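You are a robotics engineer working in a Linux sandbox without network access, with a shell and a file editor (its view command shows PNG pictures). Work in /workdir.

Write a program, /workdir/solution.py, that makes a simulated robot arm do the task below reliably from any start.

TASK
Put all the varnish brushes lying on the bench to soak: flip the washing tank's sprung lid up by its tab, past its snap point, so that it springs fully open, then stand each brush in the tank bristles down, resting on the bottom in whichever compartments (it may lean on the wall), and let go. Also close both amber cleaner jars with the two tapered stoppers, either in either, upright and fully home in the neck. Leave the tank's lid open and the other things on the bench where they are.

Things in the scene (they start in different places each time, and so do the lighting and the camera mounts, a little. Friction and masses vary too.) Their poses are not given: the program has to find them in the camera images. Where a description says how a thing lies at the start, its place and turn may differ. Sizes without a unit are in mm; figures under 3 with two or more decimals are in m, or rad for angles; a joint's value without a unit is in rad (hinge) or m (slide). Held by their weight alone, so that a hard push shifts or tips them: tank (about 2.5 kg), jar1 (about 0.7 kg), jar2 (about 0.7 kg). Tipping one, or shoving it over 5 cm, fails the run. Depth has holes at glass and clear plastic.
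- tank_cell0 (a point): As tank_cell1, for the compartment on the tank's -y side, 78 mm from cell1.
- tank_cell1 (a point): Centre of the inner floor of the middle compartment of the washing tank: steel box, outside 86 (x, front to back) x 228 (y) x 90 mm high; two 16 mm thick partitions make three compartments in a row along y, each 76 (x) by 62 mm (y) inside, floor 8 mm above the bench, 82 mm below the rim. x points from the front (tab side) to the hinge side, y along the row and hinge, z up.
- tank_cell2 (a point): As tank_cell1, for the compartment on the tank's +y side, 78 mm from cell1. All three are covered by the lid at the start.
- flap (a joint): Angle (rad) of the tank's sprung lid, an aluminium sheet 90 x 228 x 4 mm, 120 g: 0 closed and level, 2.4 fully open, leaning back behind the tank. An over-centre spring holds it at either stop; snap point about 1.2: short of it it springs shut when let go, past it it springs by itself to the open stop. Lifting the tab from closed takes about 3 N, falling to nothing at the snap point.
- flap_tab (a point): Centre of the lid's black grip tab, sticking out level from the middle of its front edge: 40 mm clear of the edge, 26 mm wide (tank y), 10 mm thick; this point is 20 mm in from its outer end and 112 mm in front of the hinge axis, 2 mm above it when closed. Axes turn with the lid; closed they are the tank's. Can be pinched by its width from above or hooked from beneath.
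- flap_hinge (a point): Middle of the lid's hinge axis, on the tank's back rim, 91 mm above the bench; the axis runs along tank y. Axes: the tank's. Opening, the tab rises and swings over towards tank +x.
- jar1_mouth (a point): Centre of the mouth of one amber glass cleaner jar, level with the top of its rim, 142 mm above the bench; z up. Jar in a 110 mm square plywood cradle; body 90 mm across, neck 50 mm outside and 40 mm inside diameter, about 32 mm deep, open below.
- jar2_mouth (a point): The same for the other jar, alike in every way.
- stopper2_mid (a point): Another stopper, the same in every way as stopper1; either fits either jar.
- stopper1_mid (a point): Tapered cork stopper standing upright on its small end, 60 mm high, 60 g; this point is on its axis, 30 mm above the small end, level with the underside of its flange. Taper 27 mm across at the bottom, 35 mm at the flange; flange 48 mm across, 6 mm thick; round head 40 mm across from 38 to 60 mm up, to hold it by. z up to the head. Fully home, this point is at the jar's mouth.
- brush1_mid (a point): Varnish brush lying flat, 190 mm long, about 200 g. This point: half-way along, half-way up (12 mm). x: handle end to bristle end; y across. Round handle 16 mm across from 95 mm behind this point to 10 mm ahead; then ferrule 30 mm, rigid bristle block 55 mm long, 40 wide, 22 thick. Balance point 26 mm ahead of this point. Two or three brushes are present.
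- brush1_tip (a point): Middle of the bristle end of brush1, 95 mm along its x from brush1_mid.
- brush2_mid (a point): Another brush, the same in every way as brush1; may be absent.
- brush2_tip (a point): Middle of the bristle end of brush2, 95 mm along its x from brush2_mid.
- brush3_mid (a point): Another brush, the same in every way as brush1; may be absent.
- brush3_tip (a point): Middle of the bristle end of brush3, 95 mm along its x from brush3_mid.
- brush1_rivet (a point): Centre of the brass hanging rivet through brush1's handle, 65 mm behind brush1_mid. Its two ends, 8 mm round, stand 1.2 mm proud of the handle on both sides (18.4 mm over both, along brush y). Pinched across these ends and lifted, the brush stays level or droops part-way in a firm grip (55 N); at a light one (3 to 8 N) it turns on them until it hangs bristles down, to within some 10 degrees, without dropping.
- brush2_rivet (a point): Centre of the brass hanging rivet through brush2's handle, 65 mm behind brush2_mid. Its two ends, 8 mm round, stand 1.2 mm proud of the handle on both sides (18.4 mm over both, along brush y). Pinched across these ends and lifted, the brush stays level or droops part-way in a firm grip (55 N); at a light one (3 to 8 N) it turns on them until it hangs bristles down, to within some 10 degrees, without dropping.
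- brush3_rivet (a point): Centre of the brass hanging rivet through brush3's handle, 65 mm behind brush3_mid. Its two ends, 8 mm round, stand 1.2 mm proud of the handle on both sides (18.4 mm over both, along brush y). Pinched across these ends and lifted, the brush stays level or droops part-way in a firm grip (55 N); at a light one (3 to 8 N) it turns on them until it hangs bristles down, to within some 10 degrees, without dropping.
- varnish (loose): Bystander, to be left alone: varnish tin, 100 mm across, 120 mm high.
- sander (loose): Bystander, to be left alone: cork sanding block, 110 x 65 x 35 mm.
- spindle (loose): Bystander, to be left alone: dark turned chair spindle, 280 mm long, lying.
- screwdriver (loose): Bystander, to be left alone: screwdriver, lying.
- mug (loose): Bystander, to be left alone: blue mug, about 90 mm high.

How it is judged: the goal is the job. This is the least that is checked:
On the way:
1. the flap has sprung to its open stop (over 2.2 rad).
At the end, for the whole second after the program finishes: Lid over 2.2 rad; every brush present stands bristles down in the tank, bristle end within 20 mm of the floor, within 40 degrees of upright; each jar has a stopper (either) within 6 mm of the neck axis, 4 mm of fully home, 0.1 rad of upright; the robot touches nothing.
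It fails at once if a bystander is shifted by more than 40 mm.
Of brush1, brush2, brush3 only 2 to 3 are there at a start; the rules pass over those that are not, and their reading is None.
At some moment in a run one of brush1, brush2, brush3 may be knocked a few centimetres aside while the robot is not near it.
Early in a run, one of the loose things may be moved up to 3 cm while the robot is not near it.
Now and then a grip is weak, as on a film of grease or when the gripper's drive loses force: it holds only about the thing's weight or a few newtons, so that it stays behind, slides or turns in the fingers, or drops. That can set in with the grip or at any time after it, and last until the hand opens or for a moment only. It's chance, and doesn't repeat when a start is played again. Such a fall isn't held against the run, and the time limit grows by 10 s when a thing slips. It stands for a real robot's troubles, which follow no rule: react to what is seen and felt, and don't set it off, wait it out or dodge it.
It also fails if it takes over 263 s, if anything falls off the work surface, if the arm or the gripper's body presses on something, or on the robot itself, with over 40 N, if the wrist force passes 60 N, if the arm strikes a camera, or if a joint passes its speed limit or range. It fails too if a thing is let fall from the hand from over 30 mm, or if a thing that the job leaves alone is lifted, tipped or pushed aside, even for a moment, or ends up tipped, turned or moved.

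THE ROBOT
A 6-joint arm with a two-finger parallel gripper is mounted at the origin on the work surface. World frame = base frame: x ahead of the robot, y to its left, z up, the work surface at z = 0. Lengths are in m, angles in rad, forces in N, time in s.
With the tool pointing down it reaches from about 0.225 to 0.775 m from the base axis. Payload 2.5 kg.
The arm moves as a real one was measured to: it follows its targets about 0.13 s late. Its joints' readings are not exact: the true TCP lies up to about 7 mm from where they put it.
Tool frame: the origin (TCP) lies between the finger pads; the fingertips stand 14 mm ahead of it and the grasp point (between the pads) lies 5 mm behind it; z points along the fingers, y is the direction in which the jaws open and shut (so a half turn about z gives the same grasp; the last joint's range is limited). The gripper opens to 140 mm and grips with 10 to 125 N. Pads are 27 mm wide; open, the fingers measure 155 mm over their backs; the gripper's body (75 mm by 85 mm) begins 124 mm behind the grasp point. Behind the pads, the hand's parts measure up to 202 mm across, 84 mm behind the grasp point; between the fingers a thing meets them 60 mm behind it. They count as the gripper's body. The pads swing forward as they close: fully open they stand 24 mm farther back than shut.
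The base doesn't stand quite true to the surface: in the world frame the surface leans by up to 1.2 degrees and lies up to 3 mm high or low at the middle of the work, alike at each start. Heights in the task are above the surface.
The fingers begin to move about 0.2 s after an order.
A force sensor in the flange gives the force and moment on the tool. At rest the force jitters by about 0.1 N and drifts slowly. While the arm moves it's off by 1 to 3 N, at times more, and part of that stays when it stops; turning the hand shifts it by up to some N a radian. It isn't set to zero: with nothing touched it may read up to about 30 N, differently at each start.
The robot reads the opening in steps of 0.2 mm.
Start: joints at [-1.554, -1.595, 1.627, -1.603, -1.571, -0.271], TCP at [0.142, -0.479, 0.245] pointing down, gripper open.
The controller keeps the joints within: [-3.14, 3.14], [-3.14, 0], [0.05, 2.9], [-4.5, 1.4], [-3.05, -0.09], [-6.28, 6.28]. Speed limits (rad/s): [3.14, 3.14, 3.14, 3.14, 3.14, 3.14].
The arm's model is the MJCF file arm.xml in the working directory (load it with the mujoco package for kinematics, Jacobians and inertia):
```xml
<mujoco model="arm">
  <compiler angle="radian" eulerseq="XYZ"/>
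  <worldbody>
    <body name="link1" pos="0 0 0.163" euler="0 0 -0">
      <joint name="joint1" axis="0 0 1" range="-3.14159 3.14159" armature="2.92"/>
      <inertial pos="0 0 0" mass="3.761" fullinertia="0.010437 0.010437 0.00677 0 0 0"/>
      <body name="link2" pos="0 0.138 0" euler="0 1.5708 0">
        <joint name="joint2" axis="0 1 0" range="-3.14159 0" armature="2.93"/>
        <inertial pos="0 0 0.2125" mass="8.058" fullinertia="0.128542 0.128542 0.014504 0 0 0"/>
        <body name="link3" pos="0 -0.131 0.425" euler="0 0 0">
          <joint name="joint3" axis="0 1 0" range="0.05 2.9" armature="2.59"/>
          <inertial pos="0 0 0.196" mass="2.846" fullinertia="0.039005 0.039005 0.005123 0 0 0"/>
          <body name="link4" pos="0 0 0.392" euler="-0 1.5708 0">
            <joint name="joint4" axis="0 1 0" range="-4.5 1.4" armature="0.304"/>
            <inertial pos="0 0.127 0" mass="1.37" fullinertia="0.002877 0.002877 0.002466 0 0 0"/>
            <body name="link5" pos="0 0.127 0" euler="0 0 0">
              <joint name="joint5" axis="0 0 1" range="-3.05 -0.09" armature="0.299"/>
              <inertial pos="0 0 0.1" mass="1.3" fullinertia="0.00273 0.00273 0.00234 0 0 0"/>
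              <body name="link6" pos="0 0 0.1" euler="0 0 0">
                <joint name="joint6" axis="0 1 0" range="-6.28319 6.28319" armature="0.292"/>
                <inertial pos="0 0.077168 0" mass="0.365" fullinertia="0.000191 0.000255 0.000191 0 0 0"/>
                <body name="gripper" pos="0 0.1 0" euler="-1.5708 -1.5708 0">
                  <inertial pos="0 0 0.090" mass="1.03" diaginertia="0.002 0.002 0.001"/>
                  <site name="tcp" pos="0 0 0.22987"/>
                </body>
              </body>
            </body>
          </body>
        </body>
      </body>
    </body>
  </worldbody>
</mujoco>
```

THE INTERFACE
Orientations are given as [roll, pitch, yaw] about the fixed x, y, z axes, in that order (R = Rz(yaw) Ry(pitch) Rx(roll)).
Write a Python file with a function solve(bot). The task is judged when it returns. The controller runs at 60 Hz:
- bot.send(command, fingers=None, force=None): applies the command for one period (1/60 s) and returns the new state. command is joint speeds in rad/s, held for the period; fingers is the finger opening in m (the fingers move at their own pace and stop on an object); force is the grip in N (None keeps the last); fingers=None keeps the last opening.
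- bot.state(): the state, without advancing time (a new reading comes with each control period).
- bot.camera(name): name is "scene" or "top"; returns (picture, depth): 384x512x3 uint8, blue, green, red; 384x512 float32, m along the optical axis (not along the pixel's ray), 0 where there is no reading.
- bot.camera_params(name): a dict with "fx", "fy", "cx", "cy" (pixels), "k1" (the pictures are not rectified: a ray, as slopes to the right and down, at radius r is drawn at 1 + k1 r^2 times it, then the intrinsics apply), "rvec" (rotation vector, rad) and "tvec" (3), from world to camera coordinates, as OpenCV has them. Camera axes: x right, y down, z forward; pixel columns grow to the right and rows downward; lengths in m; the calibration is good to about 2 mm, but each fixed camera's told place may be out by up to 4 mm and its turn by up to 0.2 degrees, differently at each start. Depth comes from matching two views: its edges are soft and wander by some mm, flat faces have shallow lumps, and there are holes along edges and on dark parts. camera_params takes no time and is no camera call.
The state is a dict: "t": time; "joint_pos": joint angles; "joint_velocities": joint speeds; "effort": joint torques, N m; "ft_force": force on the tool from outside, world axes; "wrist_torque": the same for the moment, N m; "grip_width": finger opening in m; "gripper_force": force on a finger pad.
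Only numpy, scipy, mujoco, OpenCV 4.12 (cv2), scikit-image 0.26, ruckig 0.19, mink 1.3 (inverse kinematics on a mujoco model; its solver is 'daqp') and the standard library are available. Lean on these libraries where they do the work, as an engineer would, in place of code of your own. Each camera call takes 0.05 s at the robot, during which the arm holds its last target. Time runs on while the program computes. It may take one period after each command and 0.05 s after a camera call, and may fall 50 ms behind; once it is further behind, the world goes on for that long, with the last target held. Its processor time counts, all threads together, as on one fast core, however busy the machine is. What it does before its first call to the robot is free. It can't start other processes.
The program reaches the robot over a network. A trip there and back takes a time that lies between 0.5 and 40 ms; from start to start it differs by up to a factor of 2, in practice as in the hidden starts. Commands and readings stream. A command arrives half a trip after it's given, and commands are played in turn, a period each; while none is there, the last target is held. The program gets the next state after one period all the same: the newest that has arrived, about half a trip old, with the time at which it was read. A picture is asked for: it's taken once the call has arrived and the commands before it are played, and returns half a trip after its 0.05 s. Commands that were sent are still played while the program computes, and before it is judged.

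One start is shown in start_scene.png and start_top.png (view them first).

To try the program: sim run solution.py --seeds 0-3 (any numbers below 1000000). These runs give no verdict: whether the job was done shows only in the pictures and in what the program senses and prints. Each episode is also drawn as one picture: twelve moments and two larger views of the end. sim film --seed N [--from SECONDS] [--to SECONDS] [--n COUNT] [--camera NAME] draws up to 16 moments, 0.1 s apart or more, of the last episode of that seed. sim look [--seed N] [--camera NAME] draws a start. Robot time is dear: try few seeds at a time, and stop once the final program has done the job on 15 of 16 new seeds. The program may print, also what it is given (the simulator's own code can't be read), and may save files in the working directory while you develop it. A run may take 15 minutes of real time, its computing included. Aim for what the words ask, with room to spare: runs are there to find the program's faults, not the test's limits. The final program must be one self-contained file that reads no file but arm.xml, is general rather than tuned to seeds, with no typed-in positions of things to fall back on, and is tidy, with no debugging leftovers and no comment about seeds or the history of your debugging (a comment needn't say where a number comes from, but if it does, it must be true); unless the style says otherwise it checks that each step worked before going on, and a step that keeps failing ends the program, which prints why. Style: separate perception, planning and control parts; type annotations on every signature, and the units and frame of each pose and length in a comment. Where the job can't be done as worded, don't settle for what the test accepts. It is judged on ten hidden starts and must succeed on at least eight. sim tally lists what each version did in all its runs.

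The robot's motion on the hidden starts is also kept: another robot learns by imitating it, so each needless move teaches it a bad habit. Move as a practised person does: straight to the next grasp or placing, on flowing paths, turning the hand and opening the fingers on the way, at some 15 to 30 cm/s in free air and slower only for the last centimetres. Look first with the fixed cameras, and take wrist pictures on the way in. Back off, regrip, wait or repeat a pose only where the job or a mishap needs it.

View /workdir/start_scene.png

View /workdir/start_top.png

```bash
cd /workdir; ls -la; cat arm.xml; sim --help; nproc; free -g; python -V
```

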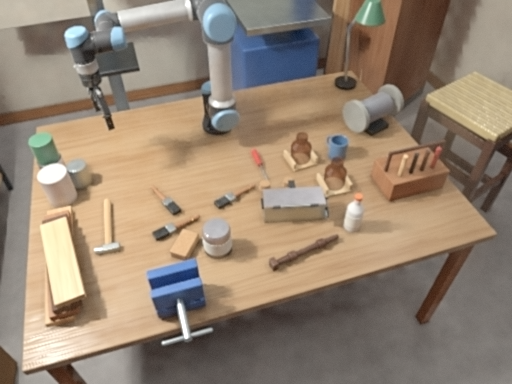

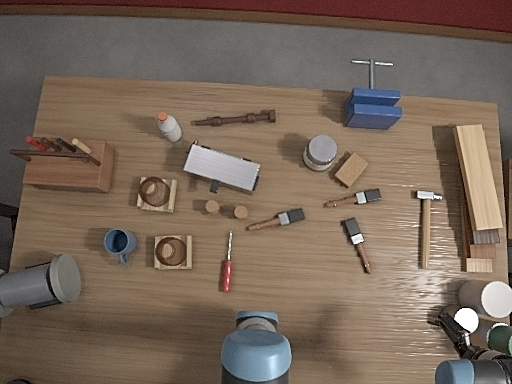

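```text
total 560
drwxr-xr-x  3 agent agent   4096 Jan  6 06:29 .
drwxr-xr-x 23 root  root    4096 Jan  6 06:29 ..
-rw-r--r--  1 agent agent   1910 Jan  1  1970 arm.xml
drwxr-xr-x  2 agent agent   4096 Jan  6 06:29 pics
-rw-r--r--  1 agent agent 264987 Jan  1  1970 start_scene.png
-rw-r--r--  1 agent agent 289460 Jan  1  1970 start_top.png
<mujoco model="arm">
  <compiler angle="radian" eulerseq="XYZ"/>
  <worldbody>
    <body name="link1" pos="0 0 0.163" euler="0 0 -0">
      <joint name="joint1" axis="0 0 1" range="-3.14159 3.14159" armature="2.92"/>
      <inertial pos="0 0 0" mass="3.761" fullinertia="0.010437 0.010437 0.00677 0 0 0"/>
      <body name="link2" pos="0 0.138 0" euler="0 1.5708 0">
        <joint name="joint2" axis="0 1 0" range="-3.14159 0" armature="2.93"/>
        <inertial pos="0 0 0.2125" mass="8.058" fullinertia="0.128542 0.128542 0.014504 0 0 0"/>
        <body name="link3" pos="0 -0.131 0.425" euler="0 0 0">
          <joint name="joint3" axis="0 1 0" range="0.05 2.9" armature="2.59"/>
          <inertial pos="0 0 0.196" mass="2.846" fullinertia="0.039005 0.039005 0.005123 0 0 0"/>
          <body name="link4" pos="0 0 0.392" euler="-0 1.5708 0">
            <joint name="joint4" axis="0 1 0" range="-4.5 1.4" armature="0.304"/>
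            <inertial pos="0 0.127 0" mass="1.37" fullinertia="0.002877 0.002877 0.002466 0 0 0"/>
            <body name="link5" pos="0 0.127 0" euler="0 0 0">
              <joint name="joint5" axis="0 0 1" range="-3.05 -0.09" armature="0.299"/>
              <inertial pos="0 0 0.1" mass="1.3" fullinertia="0.00273 0.00273 0.00234 0 0 0"/>
              <body name="link6" pos="0 0 0.1" euler="0 0 0">
                <joint name="joint6" axis="0 1 0" range="-6.28319 6.28319" armature="0.292"/>
                <inertial pos="0 0.077168 0" mass="0.365" fullinertia="0.000191 0.000255 0.000191 0 0 0"/>
                <body name="gripper" pos="0 0.1 0" euler="-1.5708 -1.5708 0">
                  <inertial pos="0 0 0.090" mass="1.03" diaginertia="0.002 0.002 0.001"/>
                  <site name="tcp" pos="0 0 0.22987"/>
                </body>
              </body>
            </body>
          </body>
        </body>
      </body>
    </body>
  </worldbody>
</mujoco>usage: sim [-h] {run,look,film,tally} ...

positional arguments:
  {run,look,film,tally}

options:
  -h, --help            show this help message and exit
4
               total        used        free      shared  buff/cache   available
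Mem:               7           0           6           0           0           7
Swap:              0           0           0
Python 3.13.15
```

```bash
cd /workdir; sim run --help; sim look --help; sim film --help; sim tally; ls pics; python -c "
import matplotlib" ; pip list 2>/dev/null
```

```text
usage: sim run [-h] [--seeds SEEDS] [--film] program

positional arguments:
  program

options:
  -h, --help     show this help message and exit
  --seeds SEEDS
  --film
usage: sim look [-h] [--seed SEED] [--camera CAMERA]

options:
  -h, --help       show this help message and exit
  --seed SEED
  --camera CAMERA
usage: sim film [-h] [--seed SEED] [--from START] [--to STOP] [--n N]
                [--camera CAMERA]

options:
  -h, --help       show this help message and exit
  --seed SEED
  --from START
  --to STOP
  --n N
  --camera CAMERA
no runs yet
Traceback (most recent call last):
  File "<string>", line 2, in <module>
    import matplotlib
ModuleNotFoundError: No module named 'matplotlib'
```

```bash
cd /workdir; mkdir -p data dev; cat > dev/capture.py <<'E'
import numpy as np, pickle, os, time
def solve(bot):
    out={'state':bot.state()}
    for n in ('top','scene'):
        out[n+'_p']=bot.camera_params(n)
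        out[n]=[bot.camera(n) for _ in range(4)]
    out['t']=bot.state()['t']
    k=len(os.listdir('/workdir/data'))
    pickle.dump(out,open(f'/workdir/data/c{k:02d}.pkl','wb'))
    print(k,out['state'],out['top_p'],out['scene_p'],out['t'])
E
time sim run dev/capture.py --seeds 0-1; ls data pics
```

```text
seed 0: ran (1.72 s)
  peaks (forces smoothed over 0.04 s; joint_speed as a share of its limit): {'wrist_N': 0.03, 'joint_speed': 0.0}
  printed:
    1 {'t': 0.0, 'joint_pos': array([-1.554312, -1.594512,  1.627236, -1.6035  , -1.5708  , -0.271344]), 'joint_velocities': array([ 1.90422149e-03, -1.16094717e-03, -4.56870721e-03, -1.26391745e-03,
           -3.71138256e-03,  2.26946738e-06]), 'effort': array([-6.64683966e-02, -2.24326308e+01, -2.36935514e+01, -2.67377480e+00,
           -1.54902230e-02,  1.59267387e-02]), 'ft_force': array([  3.87424269,   6.84609376, -11.4289194 ]), 'wrist_torque': array([ 0.22929681, -0.02429493,  0.06380251]), 'gripper_force': 0.0, 'grip_width': 0.139893} {'fx': 383.2908318436285, 'fy': 383.2908318436285, 'cx': 255.9304440570473, 'cy': 186.92969225750133, 'k1': -0.08177136043962219, 'rvec': array([ 2.07487265, -2.12320983,  0.23179162]), 'tvec': array([0.02607866, 0.59835127, 1.16470256])} {'fx': 429.0740297484749, 'fy': 429.0740297484749, 'cx': 260.3340114053936, 'cy': 192.79702712231423, 'k1': -0.05423724551296918, 'rvec': array([ 1.98357218,  1.45527551, -0.57216928]), 'tvec': array([-0.20463609, -0.32519132,  2.04976523])} 0.425
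seed 1: ran (1.72 s)
  peaks (forces smoothed over 0.04 s; joint_speed as a share of its limit): {'wrist_N': 0.03, 'joint_speed': 0.0}
  printed:
    0 {'t': 0.0, 'joint_pos': array([-1.5543  , -1.594488,  1.6272  , -1.603512, -1.5708  , -0.271296]), 'joint_velocities': array([-0.00077036,  0.00072445, -0.00399827,  0.0001848 ,  0.00373114,
            0.00337697]), 'effort': array([ -0.05783733, -22.48482286, -23.67385225,  -2.66786399,
             0.02849179,   0.0370705 ]), 'ft_force': array([ 0.85367629, -6.95451585, -2.95864754]), 'wrist_torque': array([ 0.01837634, -0.00084626,  0.01708933]), 'gripper_force': 0.0, 'grip_width': 0.139893} {'fx': 383.2908318436285, 'fy': 383.2908318436285, 'cx': 255.9304440570473, 'cy': 186.92969225750133, 'k1': -0.08177136043962219, 'rvec': array([ 2.05134686, -2.13437549,  0.23389536]), 'tvec': array([0.04881562, 0.59628516, 1.18586064])} {'fx': 429.0740297484749, 'fy': 429.0740297484749, 'cx': 260.3340114053936, 'cy': 192.79702712231423, 'k1': -0.05423724551296918, 'rvec': array([ 1.98145853,  1.42163463, -0.57018857]), 'tvec': array([-0.22537782, -0.31683626,  2.03167083])} 0.425
2 run
data:
c00.pkl
c01.pkl

pics:

real	0m4.462s
user	0m0.024s
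sys	0m0.010s
```

```bash
cd /workdir; mv data/c00.pkl data/s001.pkl; mv data/c01.pkl data/s000.pkl; cat > dev/capture.py <<'E'
import numpy as np, pickle, os, time
def solve(bot):
    out={'state':bot.state()}
    for n in ('top','scene'):
        out[n+'_p']=bot.camera_params(n)
        out[n]=[bot.camera(n) for _ in range(4)]
    k='%08d'%(abs(out['top_p']['tvec'][0])*1e8)
    pickle.dump(out,open(f'/workdir/data/k{k}.pkl','wb'))
    print('KEY',k)
E
sim run dev/capture.py --seeds 2-19 > /tmp/o.txt; python - <<'E'
import re,os
t=open('/tmp/o.txt').read()
for s,k in re.findall(r'seed (\d+): ran.*?KEY (\d+)',t,re.S): os.rename(f'data/k{k}.pkl',f'data/s{int(s):03d}.pkl')
E
ls data pics; tail -5 /tmp/o.txt
cat > dev/v.py <<'E'
import pickle,cv2,numpy as np
ims=[]
for s in range(12):
    d=pickle.load(open(f'data/s{s:03d}.pkl','rb'))
    ims.append(d['top'][0][0])
cv2.imwrite('/tmp/a.png',np.vstack([np.hstack(ims[i:i+3]) for i in range(0,12,3)]))
d=pickle.load(open(f'data/s000.pkl','rb'))
r=[]
for n in('top','scene'):
    im=np.mean([x[0] for x in d[n]],0).astype(np.uint8); z=d[n][0][1]
    zz=cv2.applyColorMap(((z*1000)%256).astype(np.uint8),cv2.COLORMAP_TURBO); zz[z==0]=0
    r.append(cv2.resize(np.hstack([im,zz]),None,fx=2,fy=2,interpolation=cv2.INTER_CUBIC))
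cv2.imwrite('/tmp/b.png',np.vstack(r))
E
python dev/v.py
```

View /tmp/a.png

View /tmp/b.png

```text
data:
s000.pkl
s001.pkl
s002.pkl
s003.pkl
s004.pkl
s005.pkl
s006.pkl
s007.pkl
s008.pkl
s009.pkl
s010.pkl
s011.pkl
s012.pkl
s013.pkl
s014.pkl
s015.pkl
s016.pkl
s017.pkl
s018.pkl
s019.pkl

pics:
seed 19: ran (1.72 s)
  peaks (forces smoothed over 0.04 s; joint_speed as a share of its limit): {'wrist_N': 0.03, 'joint_speed': 0.0}
  printed:
    KEY 02730083
18 run
```

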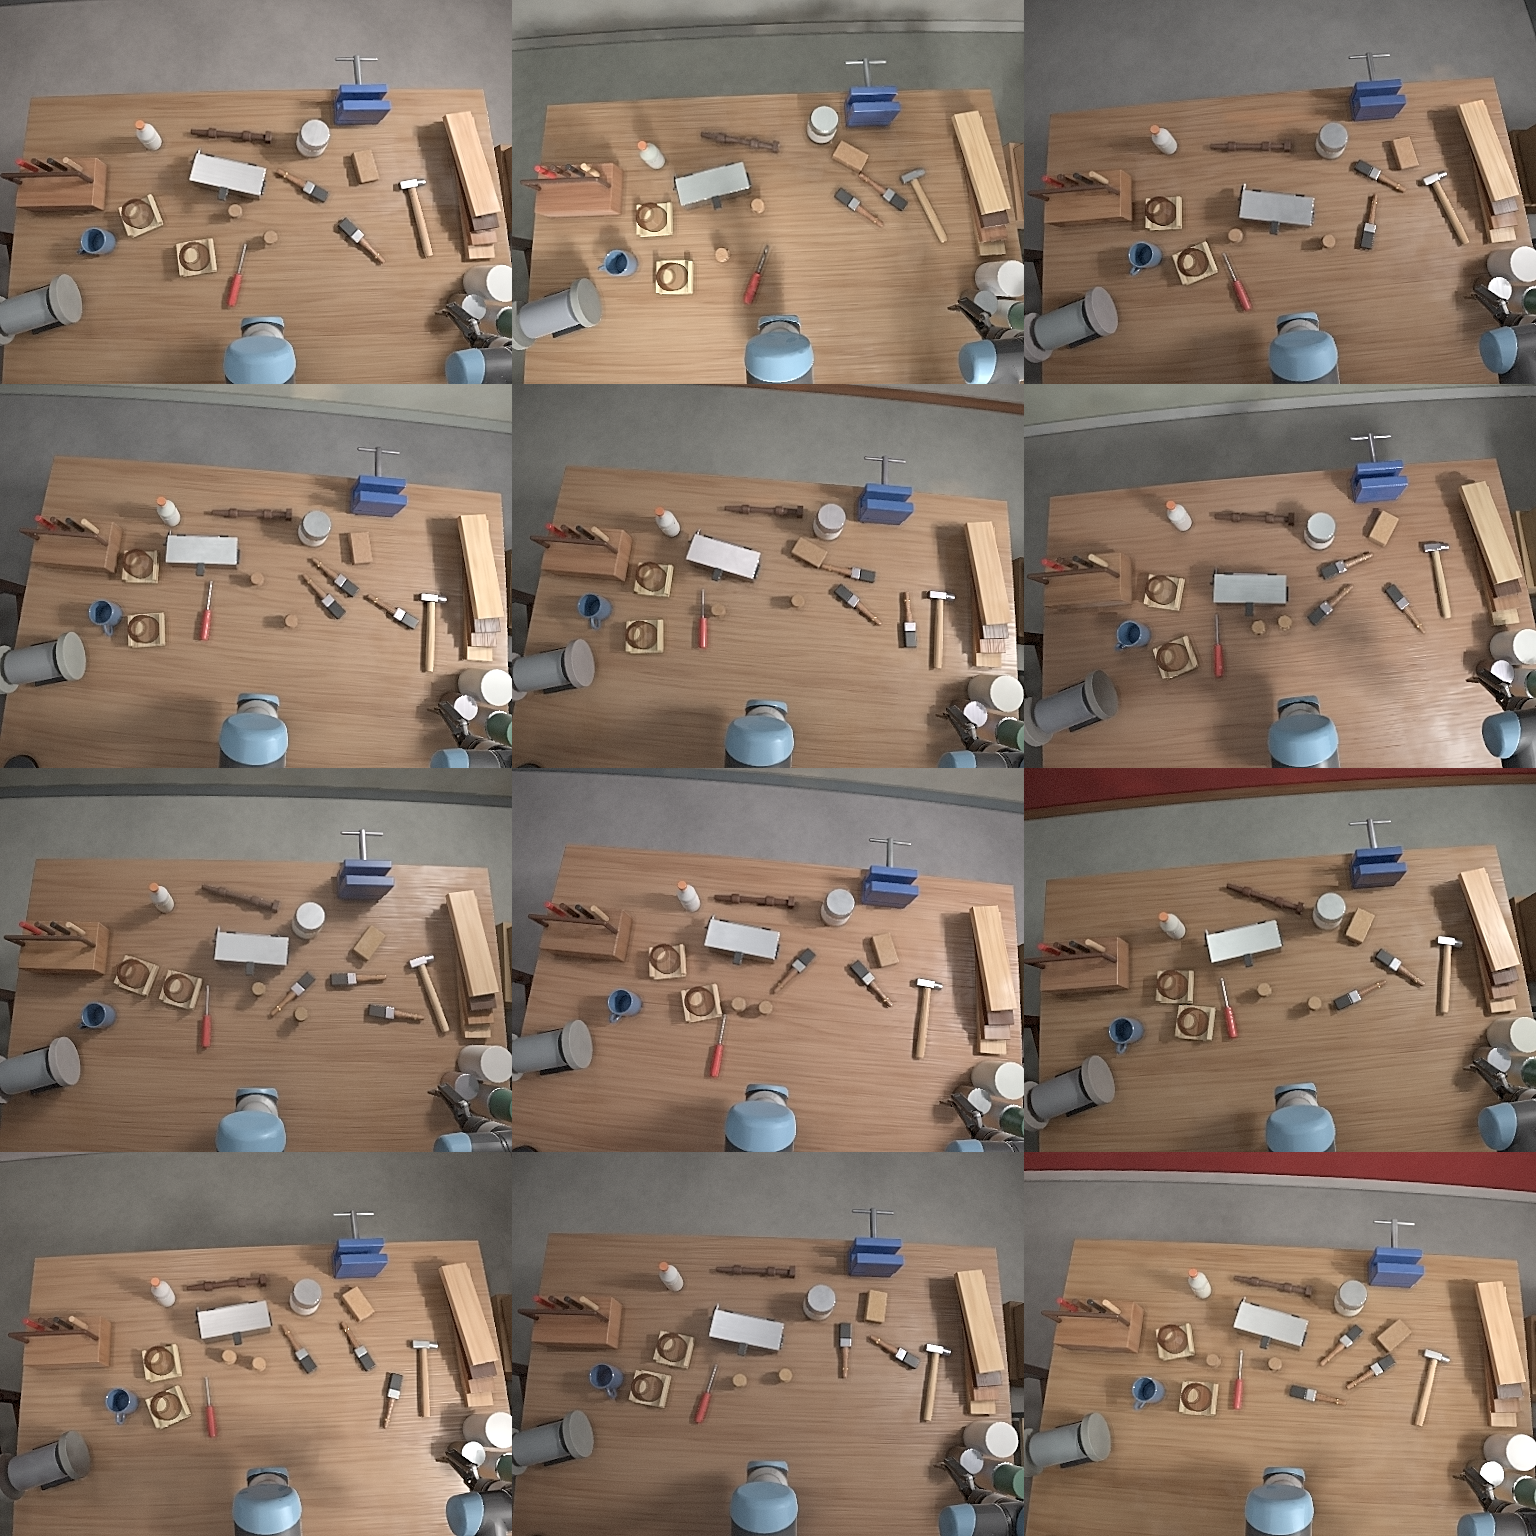

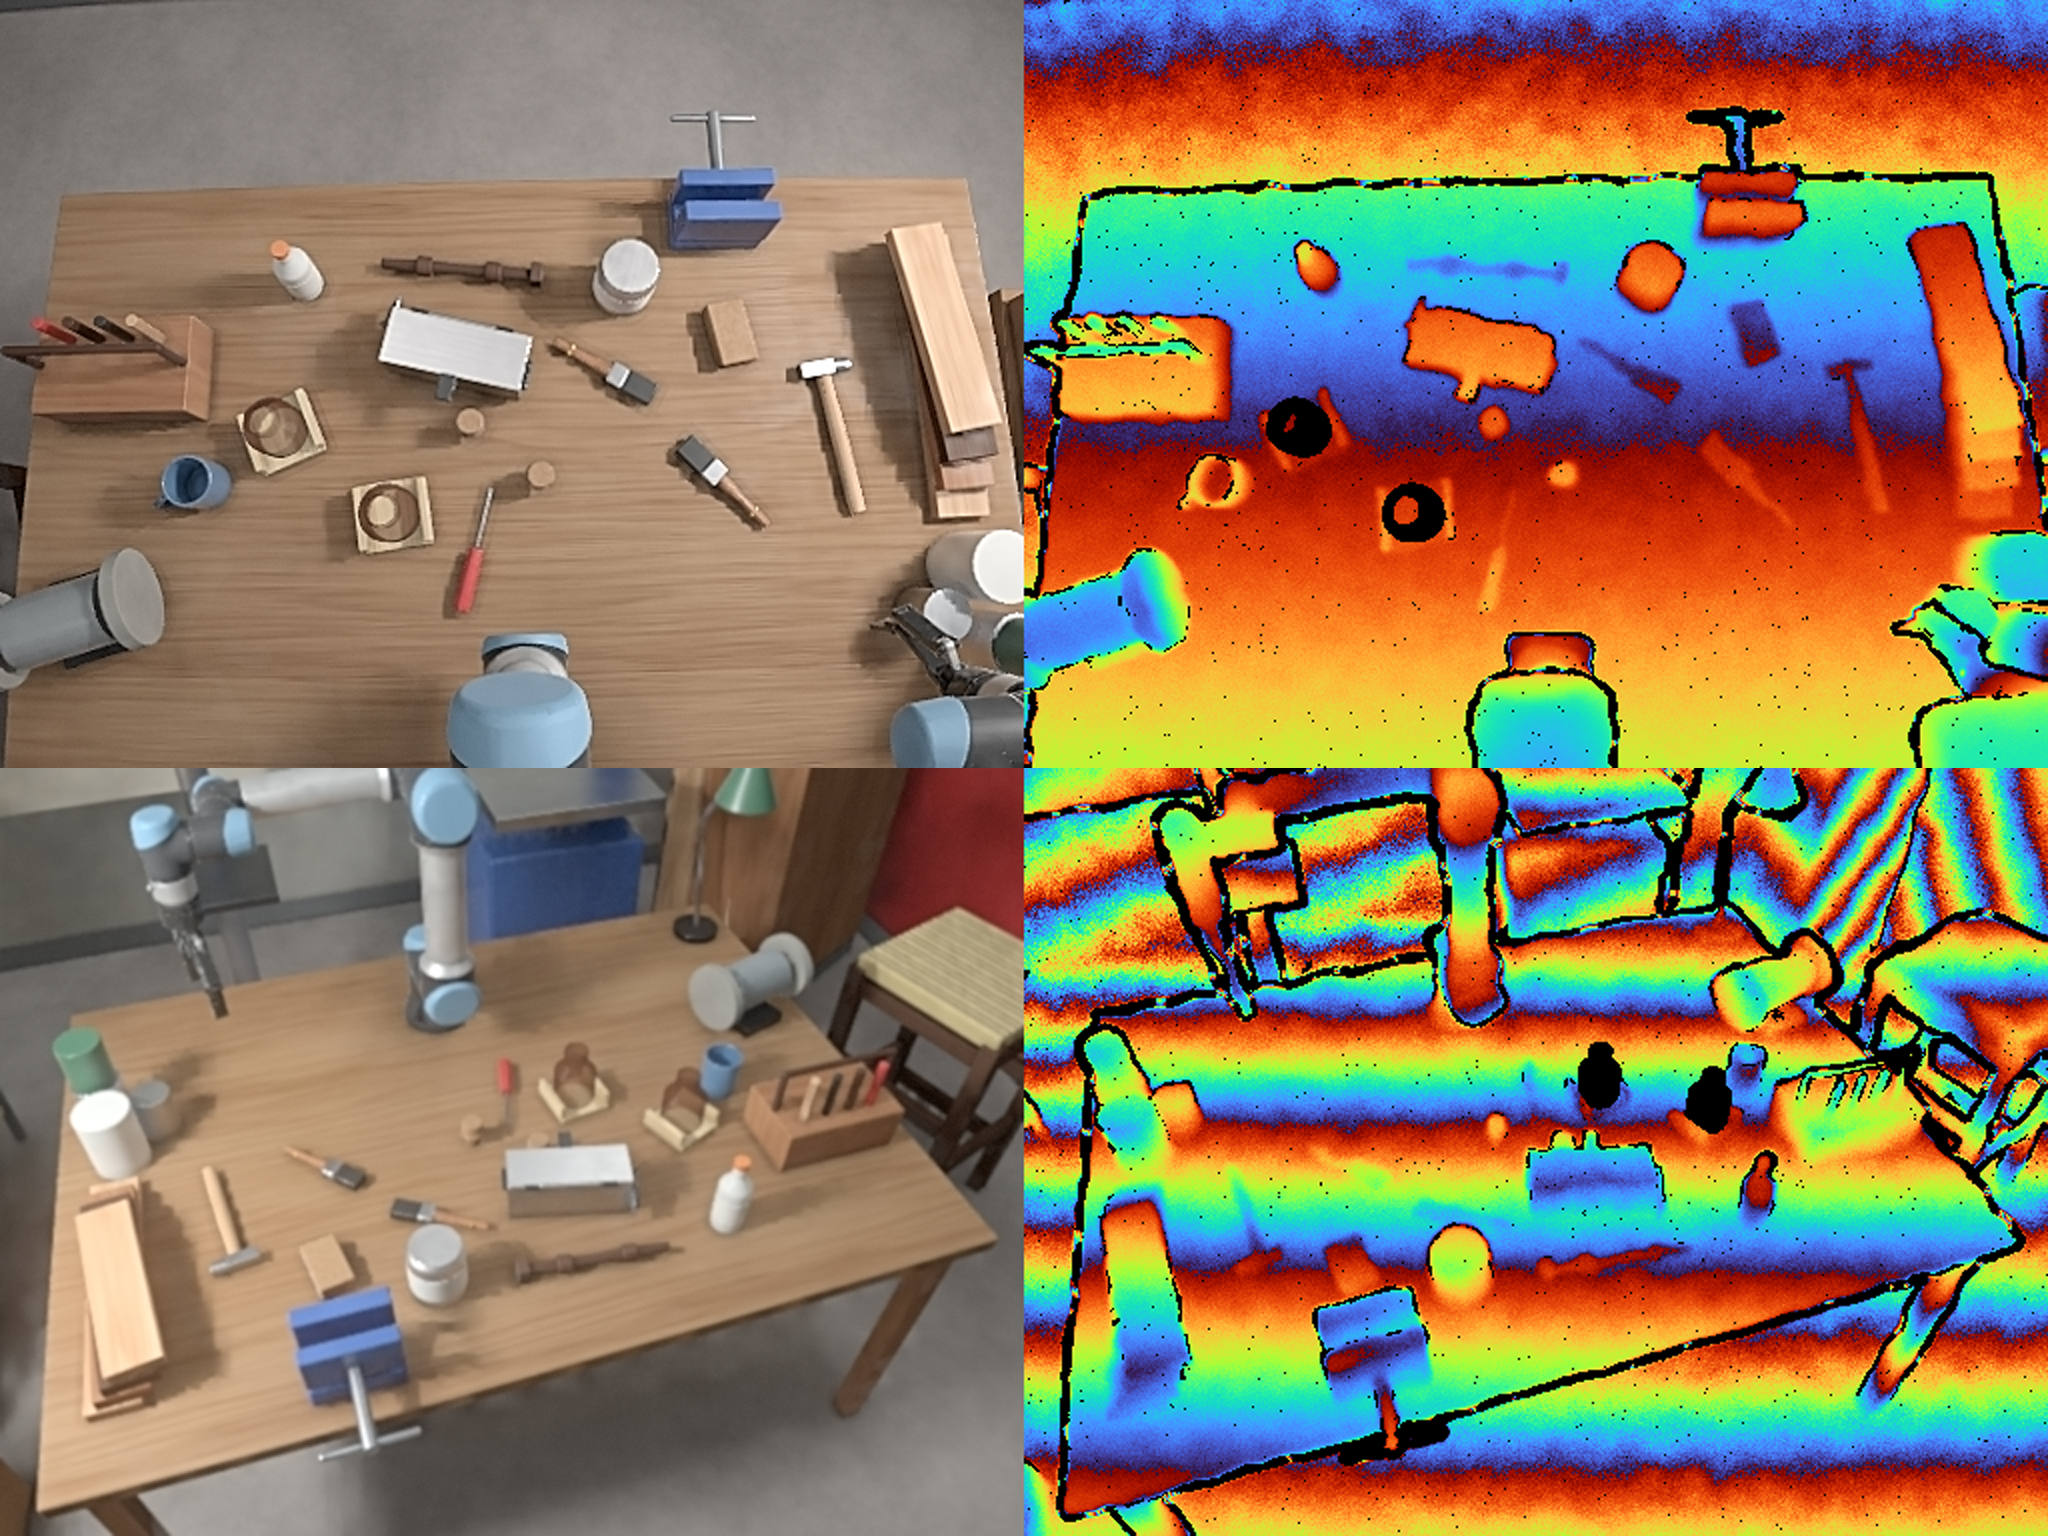

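```bash
cd /workdir; cat > dev/common.py <<'E'
import pickle,cv2,numpy as np
def load(s): return pickle.load(open(f'/workdir/data/s{s:03d}.pkl','rb'))
class Cam:
    def __init__(s,p):
        s.p=p; s.K=np.array([[p['fx'],0,p['cx']],[0,p['fy'],p['cy']],[0,0,1]]); s.d=np.array([p['k1'],0,0,0.])
        s.R=cv2.Rodrigues(np.array(p['rvec']))[0]; s.t=np.array(p['tvec']); s.c=-s.R.T@s.t
        u,v=np.meshgrid(np.arange(512.),np.arange(384.))
        n=cv2.undistortPointsIter(np.stack([u,v],-1).reshape(-1,1,2),s.K,s.d,None,None,(3,30,1e-9)).reshape(384,512,2)
        s.rays=np.dstack([n,np.ones((384,512))])@s.R
    def pts(s,z): return s.c+s.rays*z[...,None]
    def proj(s,P):
        q=P@s.R.T+s.t; x=q[...,:2]/q[...,2:]; x=x*(1+s.p['k1']*(x**2).sum(-1,keepdims=True))
        return x*[s.p['fx'],s.p['fy']]+[s.p['cx'],s.p['cy']]
def plane(P,z):
    m=(z>0)&(P[...,0]>.15)&(P[...,0]<.85)&(abs(P[...,1])<.55)&(abs(P[...,2])<.03)
    Q=P[m];A=np.c_[Q[:,:2],np.ones(len(Q))];k=np.ones(len(Q),bool)
    for t in(.01,.006,.004,.004,.004):
        c=np.linalg.lstsq(A[k],Q[k,2],rcond=None)[0];r=Q[:,2]-A@c;k=abs(r)<t
    return c,r[k].std()
E
cat > dev/v.py <<'E'
from common import *
for s in range(10):
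    d=load(s)
    for n in('top','scene'):
        c=Cam(d[n+'_p']);z=d[n][0][1];P=c.pts(z);pl,sd=plane(P,z)
        z2=d[n][1][1];m=(z>0)&(z2>0)&(abs(P[...,2])<.02)
        print(s,n,c.c.round(3),(pl*1000).round(1),round((pl@[.5,0,1])*1000,1),round(sd*1000,2),round(np.median(abs(z-z2)[m])*1000,2))
d=load(0);c=Cam(d['top_p']);z=d['top'][0][1];P=c.pts(z);pl,sd=plane(P,z)
h=P[...,2]-P[...,:2]@pl[:2]-pl[2]
sl=np.s_[130:290,100:400]
f=lambda h,z,lo,hi:np.where(z[...,None]>0,cv2.applyColorMap(np.clip((h-lo)/(hi-lo)*255,0,255).astype(np.uint8),cv2.COLORMAP_TURBO),0).astype(np.uint8)
o=[cv2.resize(d['top'][0][0][sl],None,fx=5,fy=5,interpolation=cv2.INTER_CUBIC),cv2.resize(f(h,z,-.005,.03)[sl],None,fx=5,fy=5,interpolation=cv2.INTER_NEAREST)]
cv2.imwrite('/tmp/a.png',np.vstack(o))
E
python dev/v.py
```

View /tmp/a.png

```text
0 top [0.323 0.008 1.269] [-0.7  8.1 -3.7] -4.1 2.06 2.65
0 scene [ 1.631 -0.318  1.26 ] [-4.6  9.1  7.9] 5.6 2.16 4.5
1 top [0.308 0.018 1.292] [-1.1 10.4 -5.7] -6.2 2.07 2.74
1 scene [ 1.633 -0.34   1.223] [ 1.1  8.9 -9.3] -8.7 2.18 4.38
2 top [0.317 0.036 1.295] [ 2.3  6.4 -2.3] -1.2 2.08 2.74
2 scene [ 1.651 -0.314  1.247] [ 1.2 11.6 -3.8] -3.2 2.19 4.55
3 top [0.331 0.019 1.296] [-0.2  4.  -4.4] -4.4 2.07 2.74
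3 scene [ 1.65  -0.33   1.248] [ 1.5  6.5 -3.9] -3.1 2.18 4.56
4 top [0.308 0.005 1.296] [-1.6  5.3 -5.5] -6.4 2.08 2.75
4 scene [ 1.648 -0.304  1.247] [-1.6  8.5  0.2] -0.6 2.17 4.45
5 top [0.316 0.03  1.283] [-0.6  7.  -2.4] -2.7 2.08 2.72
5 scene [ 1.637 -0.332  1.246] [-5.1  6.6 -0.2] -2.7 2.18 4.47
6 top [0.345 0.004 1.284] [ 0.8  3.  -4.2] -3.8 2.07 2.68
6 scene [ 1.633 -0.326  1.252] [ 0.6  6.6 -1.7] -1.5 2.16 4.42
7 top [0.305 0.01  1.275] [ 2.3  5.9 -5.2] -4.1 2.06 2.66
7 scene [ 1.626 -0.337  1.222] [-3.9  7.3  5.6] 3.6 2.15 4.34
8 top [0.339 0.028 1.286] [-0.6  6.8 -5.5] -5.8 2.08 2.7
8 scene [ 1.663 -0.32   1.222] [ 2.4  3.1 -8.2] -7.0 2.17 4.53
9 top [0.316 0.017 1.296] [ 0.4  6.5 -6.6] -6.4 2.08 2.77
9 scene [ 1.64  -0.312  1.233] [-1.  10.3  2.3] 1.8 2.16 4.41
```

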